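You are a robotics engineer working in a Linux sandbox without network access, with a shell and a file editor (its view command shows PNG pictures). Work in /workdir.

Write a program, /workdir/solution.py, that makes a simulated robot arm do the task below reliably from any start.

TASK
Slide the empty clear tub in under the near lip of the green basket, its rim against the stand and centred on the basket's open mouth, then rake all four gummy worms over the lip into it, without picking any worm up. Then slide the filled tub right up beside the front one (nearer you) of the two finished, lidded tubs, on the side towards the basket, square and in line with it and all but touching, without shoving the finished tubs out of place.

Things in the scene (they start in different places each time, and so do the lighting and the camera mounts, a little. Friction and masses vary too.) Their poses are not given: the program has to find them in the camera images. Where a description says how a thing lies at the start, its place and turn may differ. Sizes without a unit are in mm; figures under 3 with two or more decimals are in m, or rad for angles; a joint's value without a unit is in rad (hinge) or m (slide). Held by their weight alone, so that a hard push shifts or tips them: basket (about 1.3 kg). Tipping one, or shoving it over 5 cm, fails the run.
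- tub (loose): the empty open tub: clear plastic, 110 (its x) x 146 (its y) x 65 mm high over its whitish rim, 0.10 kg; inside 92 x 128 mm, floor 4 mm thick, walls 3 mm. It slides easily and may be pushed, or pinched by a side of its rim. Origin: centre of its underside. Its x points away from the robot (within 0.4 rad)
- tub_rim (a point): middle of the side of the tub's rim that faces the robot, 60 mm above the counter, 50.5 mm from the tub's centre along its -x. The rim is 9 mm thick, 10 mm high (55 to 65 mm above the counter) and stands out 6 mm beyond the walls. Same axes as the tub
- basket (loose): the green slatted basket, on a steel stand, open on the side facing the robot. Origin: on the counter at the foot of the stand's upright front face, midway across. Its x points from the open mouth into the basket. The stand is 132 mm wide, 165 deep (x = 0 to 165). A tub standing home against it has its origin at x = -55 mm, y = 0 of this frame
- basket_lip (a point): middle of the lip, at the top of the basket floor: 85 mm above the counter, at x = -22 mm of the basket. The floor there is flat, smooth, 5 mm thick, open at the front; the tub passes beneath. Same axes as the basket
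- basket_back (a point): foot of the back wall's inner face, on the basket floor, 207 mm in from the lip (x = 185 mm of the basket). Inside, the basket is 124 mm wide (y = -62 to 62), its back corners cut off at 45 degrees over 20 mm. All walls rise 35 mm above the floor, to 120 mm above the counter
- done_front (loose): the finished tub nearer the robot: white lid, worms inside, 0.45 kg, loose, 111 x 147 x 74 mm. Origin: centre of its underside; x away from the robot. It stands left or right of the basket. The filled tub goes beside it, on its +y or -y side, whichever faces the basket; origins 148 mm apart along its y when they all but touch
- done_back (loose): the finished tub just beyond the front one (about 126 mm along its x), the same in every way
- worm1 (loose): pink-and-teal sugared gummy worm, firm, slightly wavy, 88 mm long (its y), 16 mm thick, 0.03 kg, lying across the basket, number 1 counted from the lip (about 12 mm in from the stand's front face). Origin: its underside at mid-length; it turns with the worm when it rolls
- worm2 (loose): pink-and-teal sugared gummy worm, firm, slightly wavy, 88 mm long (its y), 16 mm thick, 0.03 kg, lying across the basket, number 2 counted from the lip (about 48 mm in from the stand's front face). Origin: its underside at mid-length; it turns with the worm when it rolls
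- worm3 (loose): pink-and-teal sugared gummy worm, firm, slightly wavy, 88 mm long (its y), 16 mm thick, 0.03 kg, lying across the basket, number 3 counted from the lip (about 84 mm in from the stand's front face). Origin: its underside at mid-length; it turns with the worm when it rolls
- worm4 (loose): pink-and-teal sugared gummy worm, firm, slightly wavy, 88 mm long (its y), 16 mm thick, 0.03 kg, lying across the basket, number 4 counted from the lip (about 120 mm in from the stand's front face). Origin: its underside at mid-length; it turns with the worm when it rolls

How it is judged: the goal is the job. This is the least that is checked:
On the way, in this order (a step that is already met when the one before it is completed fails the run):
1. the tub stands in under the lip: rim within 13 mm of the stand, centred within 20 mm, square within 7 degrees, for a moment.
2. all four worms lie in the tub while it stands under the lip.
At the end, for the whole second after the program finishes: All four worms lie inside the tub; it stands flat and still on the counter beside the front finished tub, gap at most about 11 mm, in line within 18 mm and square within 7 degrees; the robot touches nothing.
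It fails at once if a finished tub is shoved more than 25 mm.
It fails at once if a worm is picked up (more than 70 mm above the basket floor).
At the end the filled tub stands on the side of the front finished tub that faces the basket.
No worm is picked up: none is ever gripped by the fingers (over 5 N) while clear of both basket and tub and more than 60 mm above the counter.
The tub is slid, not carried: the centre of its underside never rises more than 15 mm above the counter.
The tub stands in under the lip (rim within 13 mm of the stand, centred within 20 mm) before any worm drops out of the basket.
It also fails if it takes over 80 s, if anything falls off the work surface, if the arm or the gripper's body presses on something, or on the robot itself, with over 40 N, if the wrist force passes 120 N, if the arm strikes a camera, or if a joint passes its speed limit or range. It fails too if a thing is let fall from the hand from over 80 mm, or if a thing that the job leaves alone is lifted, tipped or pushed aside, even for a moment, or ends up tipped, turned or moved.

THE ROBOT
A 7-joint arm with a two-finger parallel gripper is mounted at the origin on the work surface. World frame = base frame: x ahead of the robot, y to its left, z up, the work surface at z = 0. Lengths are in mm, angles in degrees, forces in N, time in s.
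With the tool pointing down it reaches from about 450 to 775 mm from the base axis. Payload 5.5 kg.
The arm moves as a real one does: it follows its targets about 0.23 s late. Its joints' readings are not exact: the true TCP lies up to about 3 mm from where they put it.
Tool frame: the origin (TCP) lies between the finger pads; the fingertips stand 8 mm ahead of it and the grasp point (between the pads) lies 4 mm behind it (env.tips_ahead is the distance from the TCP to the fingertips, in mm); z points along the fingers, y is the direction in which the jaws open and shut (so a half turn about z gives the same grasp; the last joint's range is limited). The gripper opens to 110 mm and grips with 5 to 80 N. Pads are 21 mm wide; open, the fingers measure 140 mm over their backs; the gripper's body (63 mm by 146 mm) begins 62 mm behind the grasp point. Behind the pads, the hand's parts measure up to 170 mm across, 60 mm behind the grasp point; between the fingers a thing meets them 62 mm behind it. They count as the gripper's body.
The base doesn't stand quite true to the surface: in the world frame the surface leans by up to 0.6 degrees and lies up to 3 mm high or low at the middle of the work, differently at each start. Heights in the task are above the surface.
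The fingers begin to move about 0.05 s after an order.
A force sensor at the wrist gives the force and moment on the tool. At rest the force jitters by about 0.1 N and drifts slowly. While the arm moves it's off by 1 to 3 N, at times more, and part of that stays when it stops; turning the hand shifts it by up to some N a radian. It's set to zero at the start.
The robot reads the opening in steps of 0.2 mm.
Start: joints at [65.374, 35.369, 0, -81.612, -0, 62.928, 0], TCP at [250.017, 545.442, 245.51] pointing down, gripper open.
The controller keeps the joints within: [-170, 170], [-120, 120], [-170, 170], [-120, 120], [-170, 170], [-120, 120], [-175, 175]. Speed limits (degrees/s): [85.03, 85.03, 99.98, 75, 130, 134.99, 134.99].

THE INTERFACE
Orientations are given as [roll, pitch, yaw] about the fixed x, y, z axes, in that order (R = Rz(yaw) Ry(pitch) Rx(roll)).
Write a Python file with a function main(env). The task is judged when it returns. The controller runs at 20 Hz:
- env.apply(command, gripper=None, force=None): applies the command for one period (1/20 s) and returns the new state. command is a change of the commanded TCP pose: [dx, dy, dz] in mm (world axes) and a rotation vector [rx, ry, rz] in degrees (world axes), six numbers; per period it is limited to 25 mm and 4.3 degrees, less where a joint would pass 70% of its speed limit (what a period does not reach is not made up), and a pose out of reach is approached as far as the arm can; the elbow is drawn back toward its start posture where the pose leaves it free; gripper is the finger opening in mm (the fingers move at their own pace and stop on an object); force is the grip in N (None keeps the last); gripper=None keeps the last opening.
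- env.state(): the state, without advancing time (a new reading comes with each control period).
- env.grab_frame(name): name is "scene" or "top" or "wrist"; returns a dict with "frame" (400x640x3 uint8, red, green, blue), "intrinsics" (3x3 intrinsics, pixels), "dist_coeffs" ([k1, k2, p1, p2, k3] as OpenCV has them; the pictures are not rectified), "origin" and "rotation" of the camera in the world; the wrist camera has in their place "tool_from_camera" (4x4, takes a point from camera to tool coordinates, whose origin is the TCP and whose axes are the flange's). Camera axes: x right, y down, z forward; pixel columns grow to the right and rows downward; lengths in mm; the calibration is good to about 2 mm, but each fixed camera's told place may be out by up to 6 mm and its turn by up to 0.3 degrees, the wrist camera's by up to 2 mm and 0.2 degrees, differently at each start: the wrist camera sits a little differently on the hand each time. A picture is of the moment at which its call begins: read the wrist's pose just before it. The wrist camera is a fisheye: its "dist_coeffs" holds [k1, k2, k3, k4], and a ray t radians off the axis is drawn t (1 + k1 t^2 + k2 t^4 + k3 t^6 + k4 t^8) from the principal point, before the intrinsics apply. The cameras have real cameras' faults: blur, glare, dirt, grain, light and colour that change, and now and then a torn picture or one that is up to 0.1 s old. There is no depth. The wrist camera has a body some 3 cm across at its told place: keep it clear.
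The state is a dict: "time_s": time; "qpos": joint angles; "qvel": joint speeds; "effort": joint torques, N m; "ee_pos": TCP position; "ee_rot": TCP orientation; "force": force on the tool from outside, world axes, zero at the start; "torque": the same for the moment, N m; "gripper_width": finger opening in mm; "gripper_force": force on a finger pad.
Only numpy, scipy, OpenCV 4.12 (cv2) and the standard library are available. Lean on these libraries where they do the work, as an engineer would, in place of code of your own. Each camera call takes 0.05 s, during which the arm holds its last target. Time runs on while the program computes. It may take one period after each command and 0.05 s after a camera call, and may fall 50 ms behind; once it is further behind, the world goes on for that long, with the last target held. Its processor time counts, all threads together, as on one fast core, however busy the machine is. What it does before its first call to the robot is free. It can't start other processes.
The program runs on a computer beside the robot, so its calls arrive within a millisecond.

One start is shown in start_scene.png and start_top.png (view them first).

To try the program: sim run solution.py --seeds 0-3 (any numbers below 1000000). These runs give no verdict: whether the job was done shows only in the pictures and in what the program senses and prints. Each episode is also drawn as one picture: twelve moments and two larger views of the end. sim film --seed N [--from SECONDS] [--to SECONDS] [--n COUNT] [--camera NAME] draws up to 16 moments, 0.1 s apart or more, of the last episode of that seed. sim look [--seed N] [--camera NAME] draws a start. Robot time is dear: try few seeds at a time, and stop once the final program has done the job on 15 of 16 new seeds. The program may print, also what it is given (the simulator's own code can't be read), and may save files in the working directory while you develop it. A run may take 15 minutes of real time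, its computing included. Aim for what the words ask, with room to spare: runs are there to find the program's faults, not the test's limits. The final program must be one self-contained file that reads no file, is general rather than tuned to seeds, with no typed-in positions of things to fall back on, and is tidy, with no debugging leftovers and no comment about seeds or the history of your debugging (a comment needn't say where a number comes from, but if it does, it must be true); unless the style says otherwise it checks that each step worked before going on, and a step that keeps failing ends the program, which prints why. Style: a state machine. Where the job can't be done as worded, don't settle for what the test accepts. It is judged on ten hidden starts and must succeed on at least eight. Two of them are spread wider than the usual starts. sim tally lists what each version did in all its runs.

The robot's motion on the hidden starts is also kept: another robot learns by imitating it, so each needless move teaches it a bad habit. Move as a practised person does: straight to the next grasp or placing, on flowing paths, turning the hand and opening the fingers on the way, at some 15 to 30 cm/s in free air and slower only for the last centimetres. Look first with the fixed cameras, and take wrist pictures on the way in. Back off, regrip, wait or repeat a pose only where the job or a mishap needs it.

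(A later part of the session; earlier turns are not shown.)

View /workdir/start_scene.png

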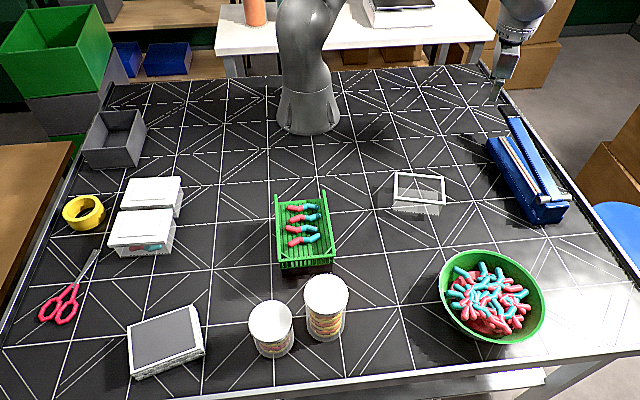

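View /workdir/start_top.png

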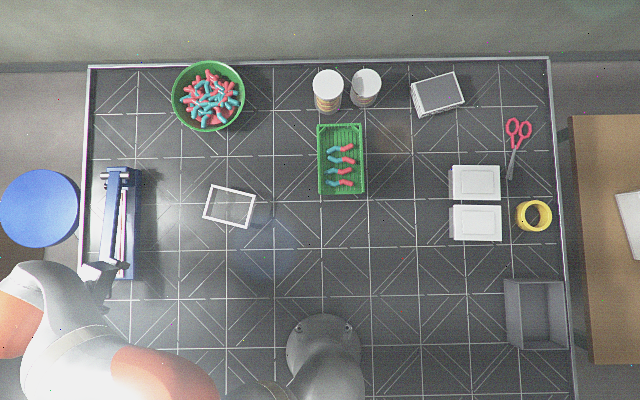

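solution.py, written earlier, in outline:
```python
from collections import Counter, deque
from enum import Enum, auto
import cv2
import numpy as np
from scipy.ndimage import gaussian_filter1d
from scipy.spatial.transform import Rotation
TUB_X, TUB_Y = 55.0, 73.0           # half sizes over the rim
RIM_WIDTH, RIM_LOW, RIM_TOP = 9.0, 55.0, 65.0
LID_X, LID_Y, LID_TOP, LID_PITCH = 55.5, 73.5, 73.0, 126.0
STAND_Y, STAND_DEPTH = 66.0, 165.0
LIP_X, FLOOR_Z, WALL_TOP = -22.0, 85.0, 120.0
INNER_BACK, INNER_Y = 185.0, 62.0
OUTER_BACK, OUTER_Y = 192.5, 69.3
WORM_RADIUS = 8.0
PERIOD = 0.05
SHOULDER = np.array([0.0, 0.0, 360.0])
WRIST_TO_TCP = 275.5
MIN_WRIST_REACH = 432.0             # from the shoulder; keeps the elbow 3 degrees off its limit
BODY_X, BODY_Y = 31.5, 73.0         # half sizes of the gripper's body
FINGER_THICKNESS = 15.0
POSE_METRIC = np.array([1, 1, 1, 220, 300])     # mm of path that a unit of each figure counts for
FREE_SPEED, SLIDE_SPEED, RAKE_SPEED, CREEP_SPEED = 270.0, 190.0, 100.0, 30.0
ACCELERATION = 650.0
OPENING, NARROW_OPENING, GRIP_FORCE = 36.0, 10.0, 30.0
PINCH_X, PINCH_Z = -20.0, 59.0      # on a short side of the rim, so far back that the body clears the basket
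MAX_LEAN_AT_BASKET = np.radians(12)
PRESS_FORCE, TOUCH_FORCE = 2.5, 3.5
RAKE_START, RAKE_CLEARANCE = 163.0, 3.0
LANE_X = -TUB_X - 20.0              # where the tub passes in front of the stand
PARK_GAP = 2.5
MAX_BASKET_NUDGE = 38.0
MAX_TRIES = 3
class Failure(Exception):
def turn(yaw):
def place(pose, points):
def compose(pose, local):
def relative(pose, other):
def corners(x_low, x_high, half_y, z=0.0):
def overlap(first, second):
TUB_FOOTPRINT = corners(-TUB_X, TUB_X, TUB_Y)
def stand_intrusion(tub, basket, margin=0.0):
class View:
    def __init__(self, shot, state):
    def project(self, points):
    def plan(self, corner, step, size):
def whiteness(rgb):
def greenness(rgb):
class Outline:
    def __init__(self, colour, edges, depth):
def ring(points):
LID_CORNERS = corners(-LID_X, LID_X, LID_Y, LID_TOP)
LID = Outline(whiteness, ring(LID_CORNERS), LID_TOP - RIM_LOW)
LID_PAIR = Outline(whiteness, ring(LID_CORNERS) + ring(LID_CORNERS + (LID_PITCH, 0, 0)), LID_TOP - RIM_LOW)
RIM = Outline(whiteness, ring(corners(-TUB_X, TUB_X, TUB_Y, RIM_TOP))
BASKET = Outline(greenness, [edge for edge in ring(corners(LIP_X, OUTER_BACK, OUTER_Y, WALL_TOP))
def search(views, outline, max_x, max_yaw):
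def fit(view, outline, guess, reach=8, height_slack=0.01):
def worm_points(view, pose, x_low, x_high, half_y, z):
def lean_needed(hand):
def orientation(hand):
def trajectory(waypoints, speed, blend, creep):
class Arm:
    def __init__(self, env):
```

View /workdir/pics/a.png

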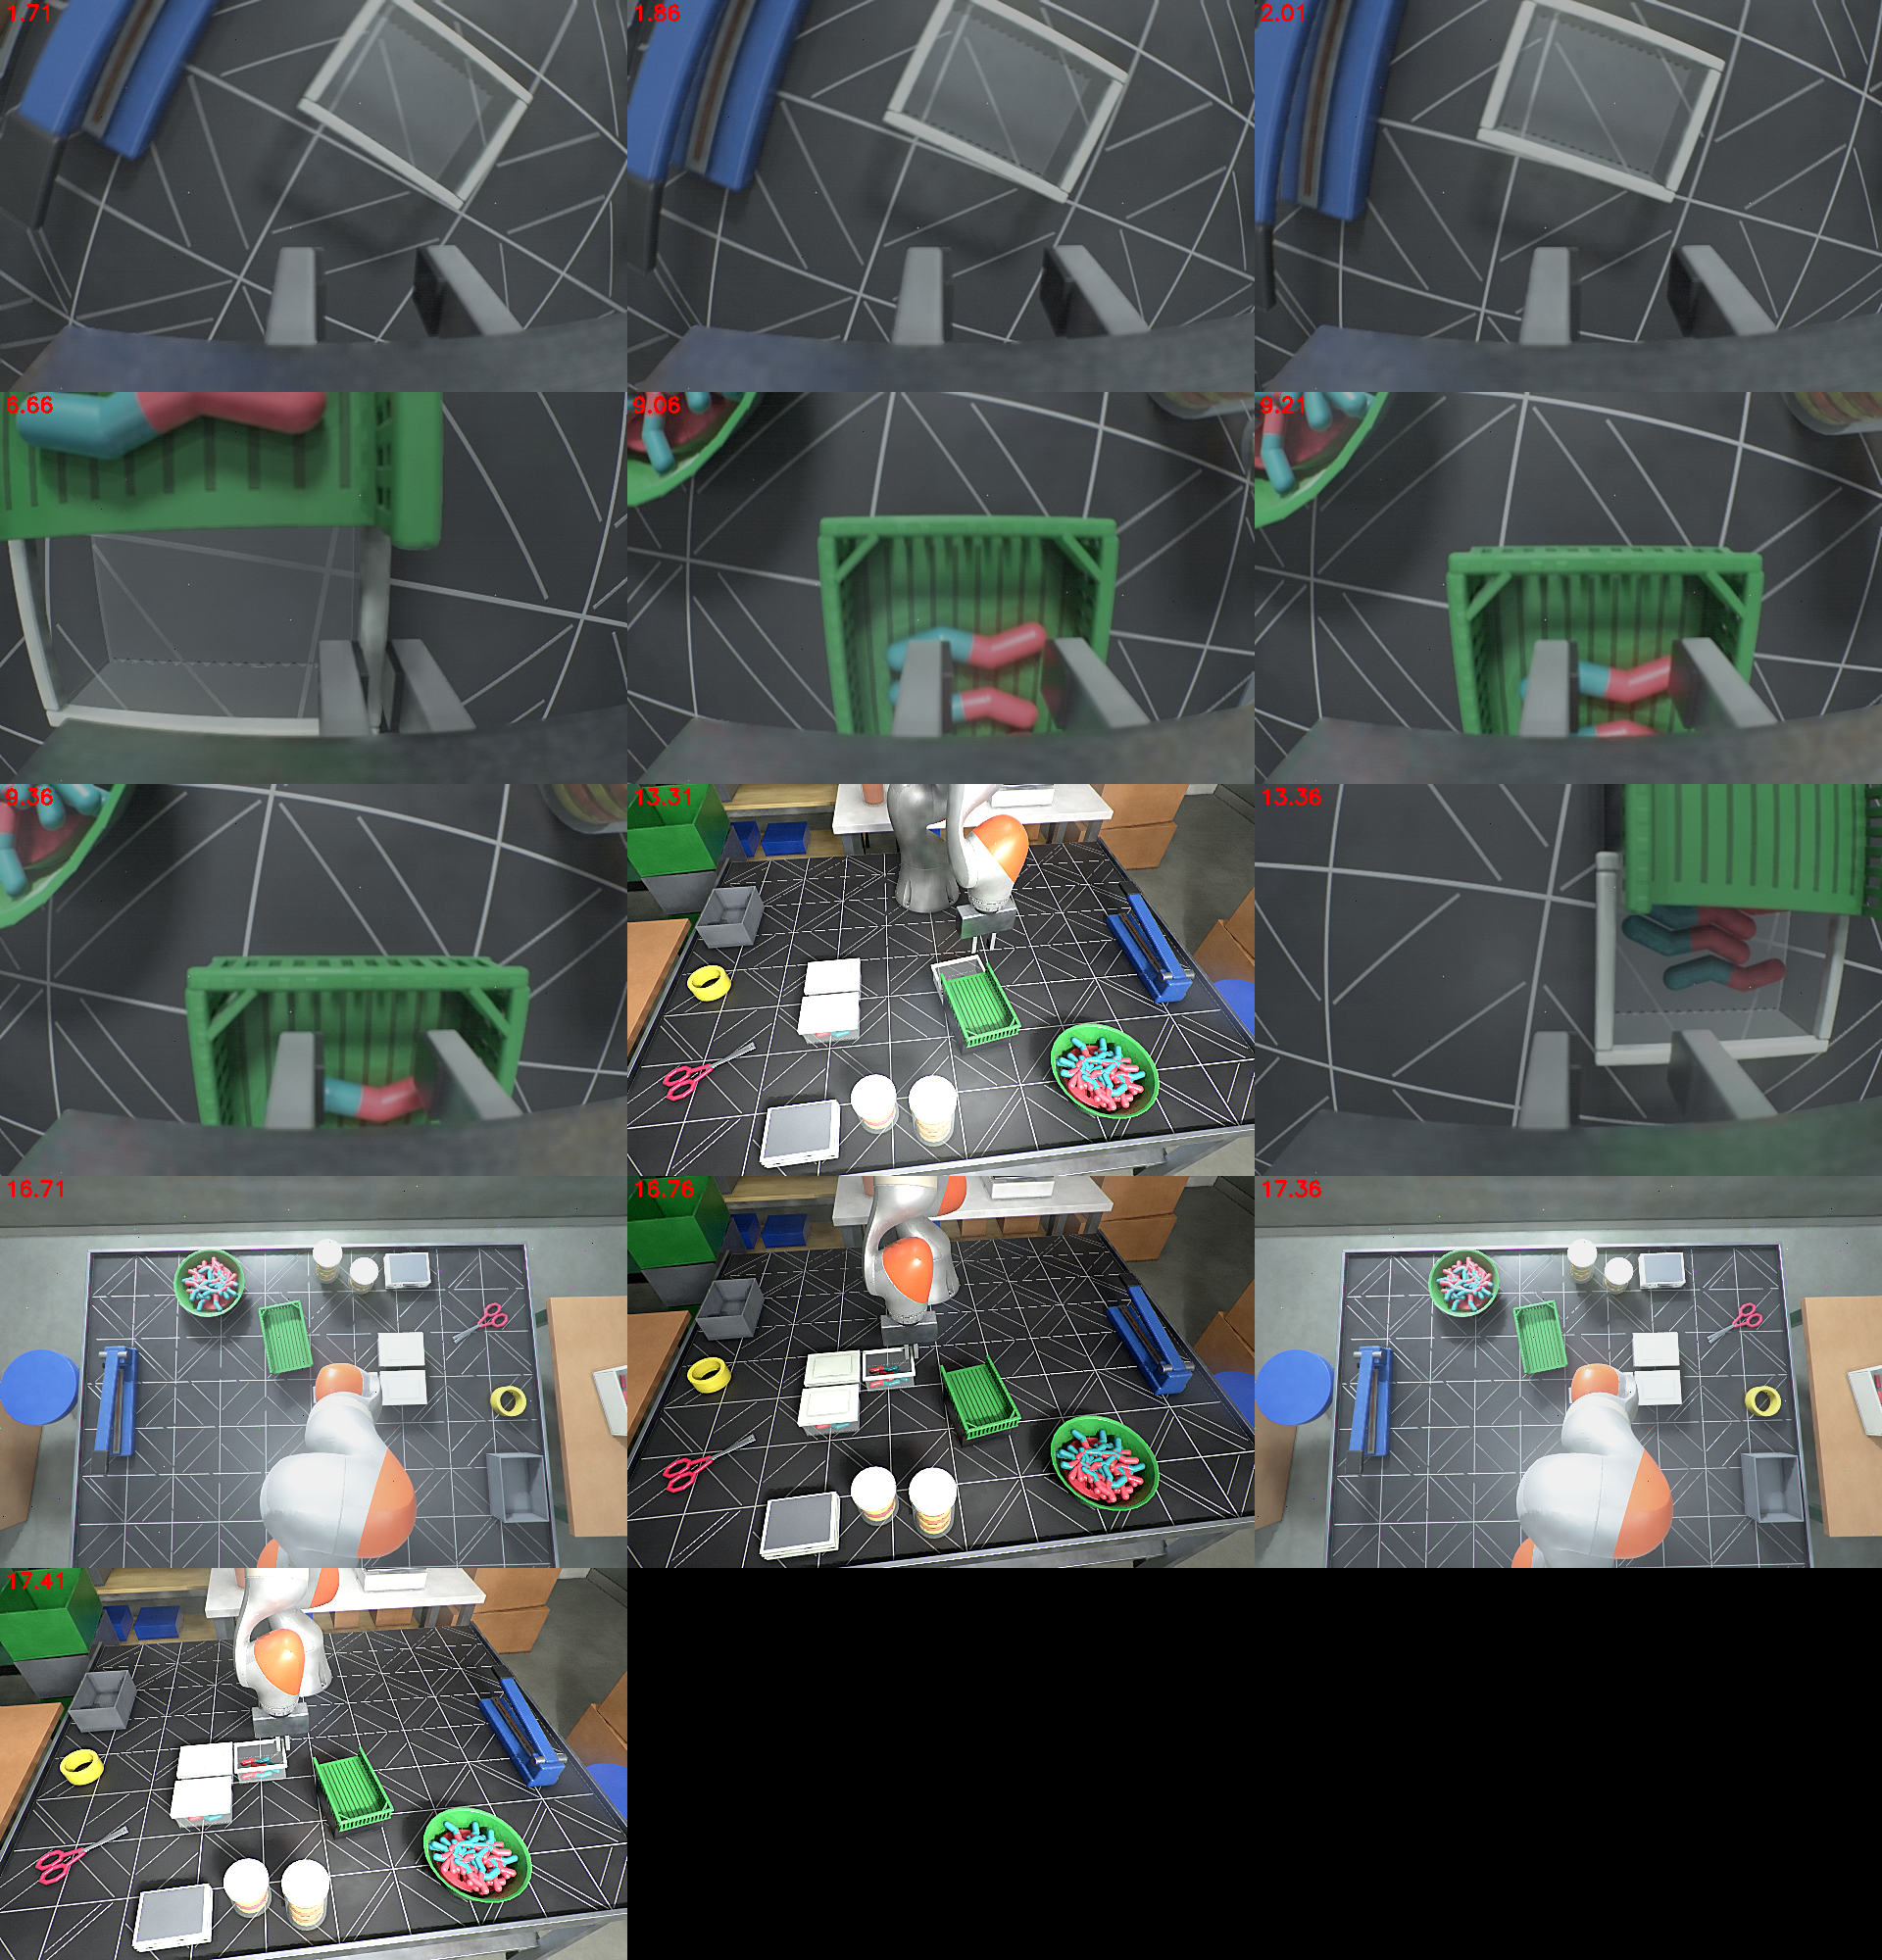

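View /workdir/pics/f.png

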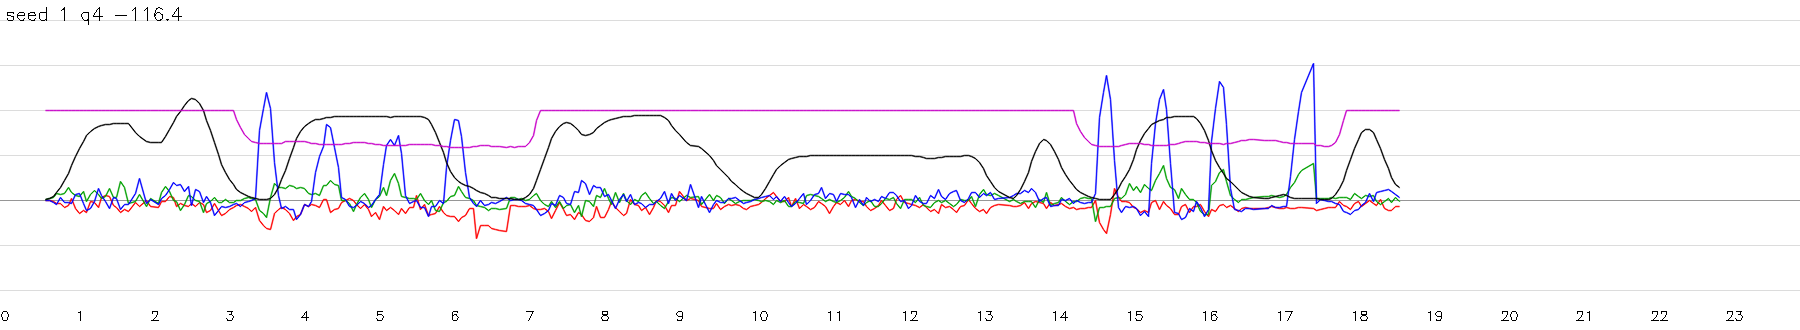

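```bash
cd /workdir; cat > t3.py <<'E'
from solution import *
import pickle
np.set_printoptions(precision=1,suppress=True,linewidth=200)
log,fr=pickle.load(open('data/r1.pkl','rb'));k=[1,1,1,57.3]
T=np.array([l[1]['time_s'] for l in log]);P=np.array([np.r_[l[1]['ee_pos'],l[1]['ee_rot']] for l in log]);P[:,3:]=np.unwrap(P[:,3:],period=360,axis=0)
ims=[]
def draw(v,o,p):
    im=v.plan(compose(p,np.array([-90,-100,o.top,0])),.4,(460,500)).astype('u1')[...,::-1].copy()
    for q in o.points: cv2.circle(im,(int((q[0]+90)/.4),int((q[1]+100)/.4)),1,(0,0,255),-1)
    ims.append(im)
for i,o,g in [(i,RIM,[393,425.4,0,-.065]) for i in(2,3,4)]+[(i,BASKET,[530,66,0,.155]) for i in(6,7,8)]:
    n,st,f=fr[i];r=[]
    for tau in(0,.015,.03):
        p=np.array([np.interp(st['time_s']-tau,T,a) for a in P.T]);v=View(f,dict(ee_pos=p[:3],ee_rot=p[3:]))
        q,s=fit(v,o,np.array(g,float),14,5);r.append(f'{q*k} {s:.2f}')
    print(*r)
    if o is RIM: draw(v,o,q)
for i in(1,12,14):
    v=View(fr[i][2],fr[i][1]);draw(v,LID,fit(v,LID,np.array([454,-300,0,.01]))[0])
v=View(fr[0][2],None);draw(v,LID,fit(v,LID,np.array([442,-292,0,.01]))[0])
v=View(fr[1][2],None);draw(v,RIM,np.array([398.6,416.4,0,-.056]))
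cv2.imwrite('pics/a.png',np.vstack([np.hstack(ims[:4]),np.hstack(ims[4:])]))
E
python3 t3.py
```

View /workdir/pics/a.png

```text
[394.  419.1   5.7  -4.8] 0.85 [393.  422.4   6.2  -4. ] 0.84 [391.9 425.6   6.7  -3.3] 0.83
[395.2 419.6   6.9  -4.7] 0.68 [394.1 422.1   7.4  -4. ] 0.71 [393.1 424.6   7.9  -3.4] 0.72
[394.8 420.9   1.9  -4.5] 0.71 [393.8 423.    2.7  -3.9] 0.71 [392.8 425.1   3.3  -3.3] 0.70
[530.9  65.2  -1.4   9.8] 0.47 [529.1  64.2  -0.7   9.8] 0.47 [527.3  63.3   0.3   9.7] 0.47
[532.8  65.6  -1.4   9.7] 0.40 [531.7  65.1  -0.1   9.7] 0.41 [530.7  64.9   1.4   9.6] 0.40
[534.3  66.1  -1.1   9.6] 0.36 [533.9  65.7   0.5   9.7] 0.36 [533.6  65.3   2.1   9.7] 0.36
```

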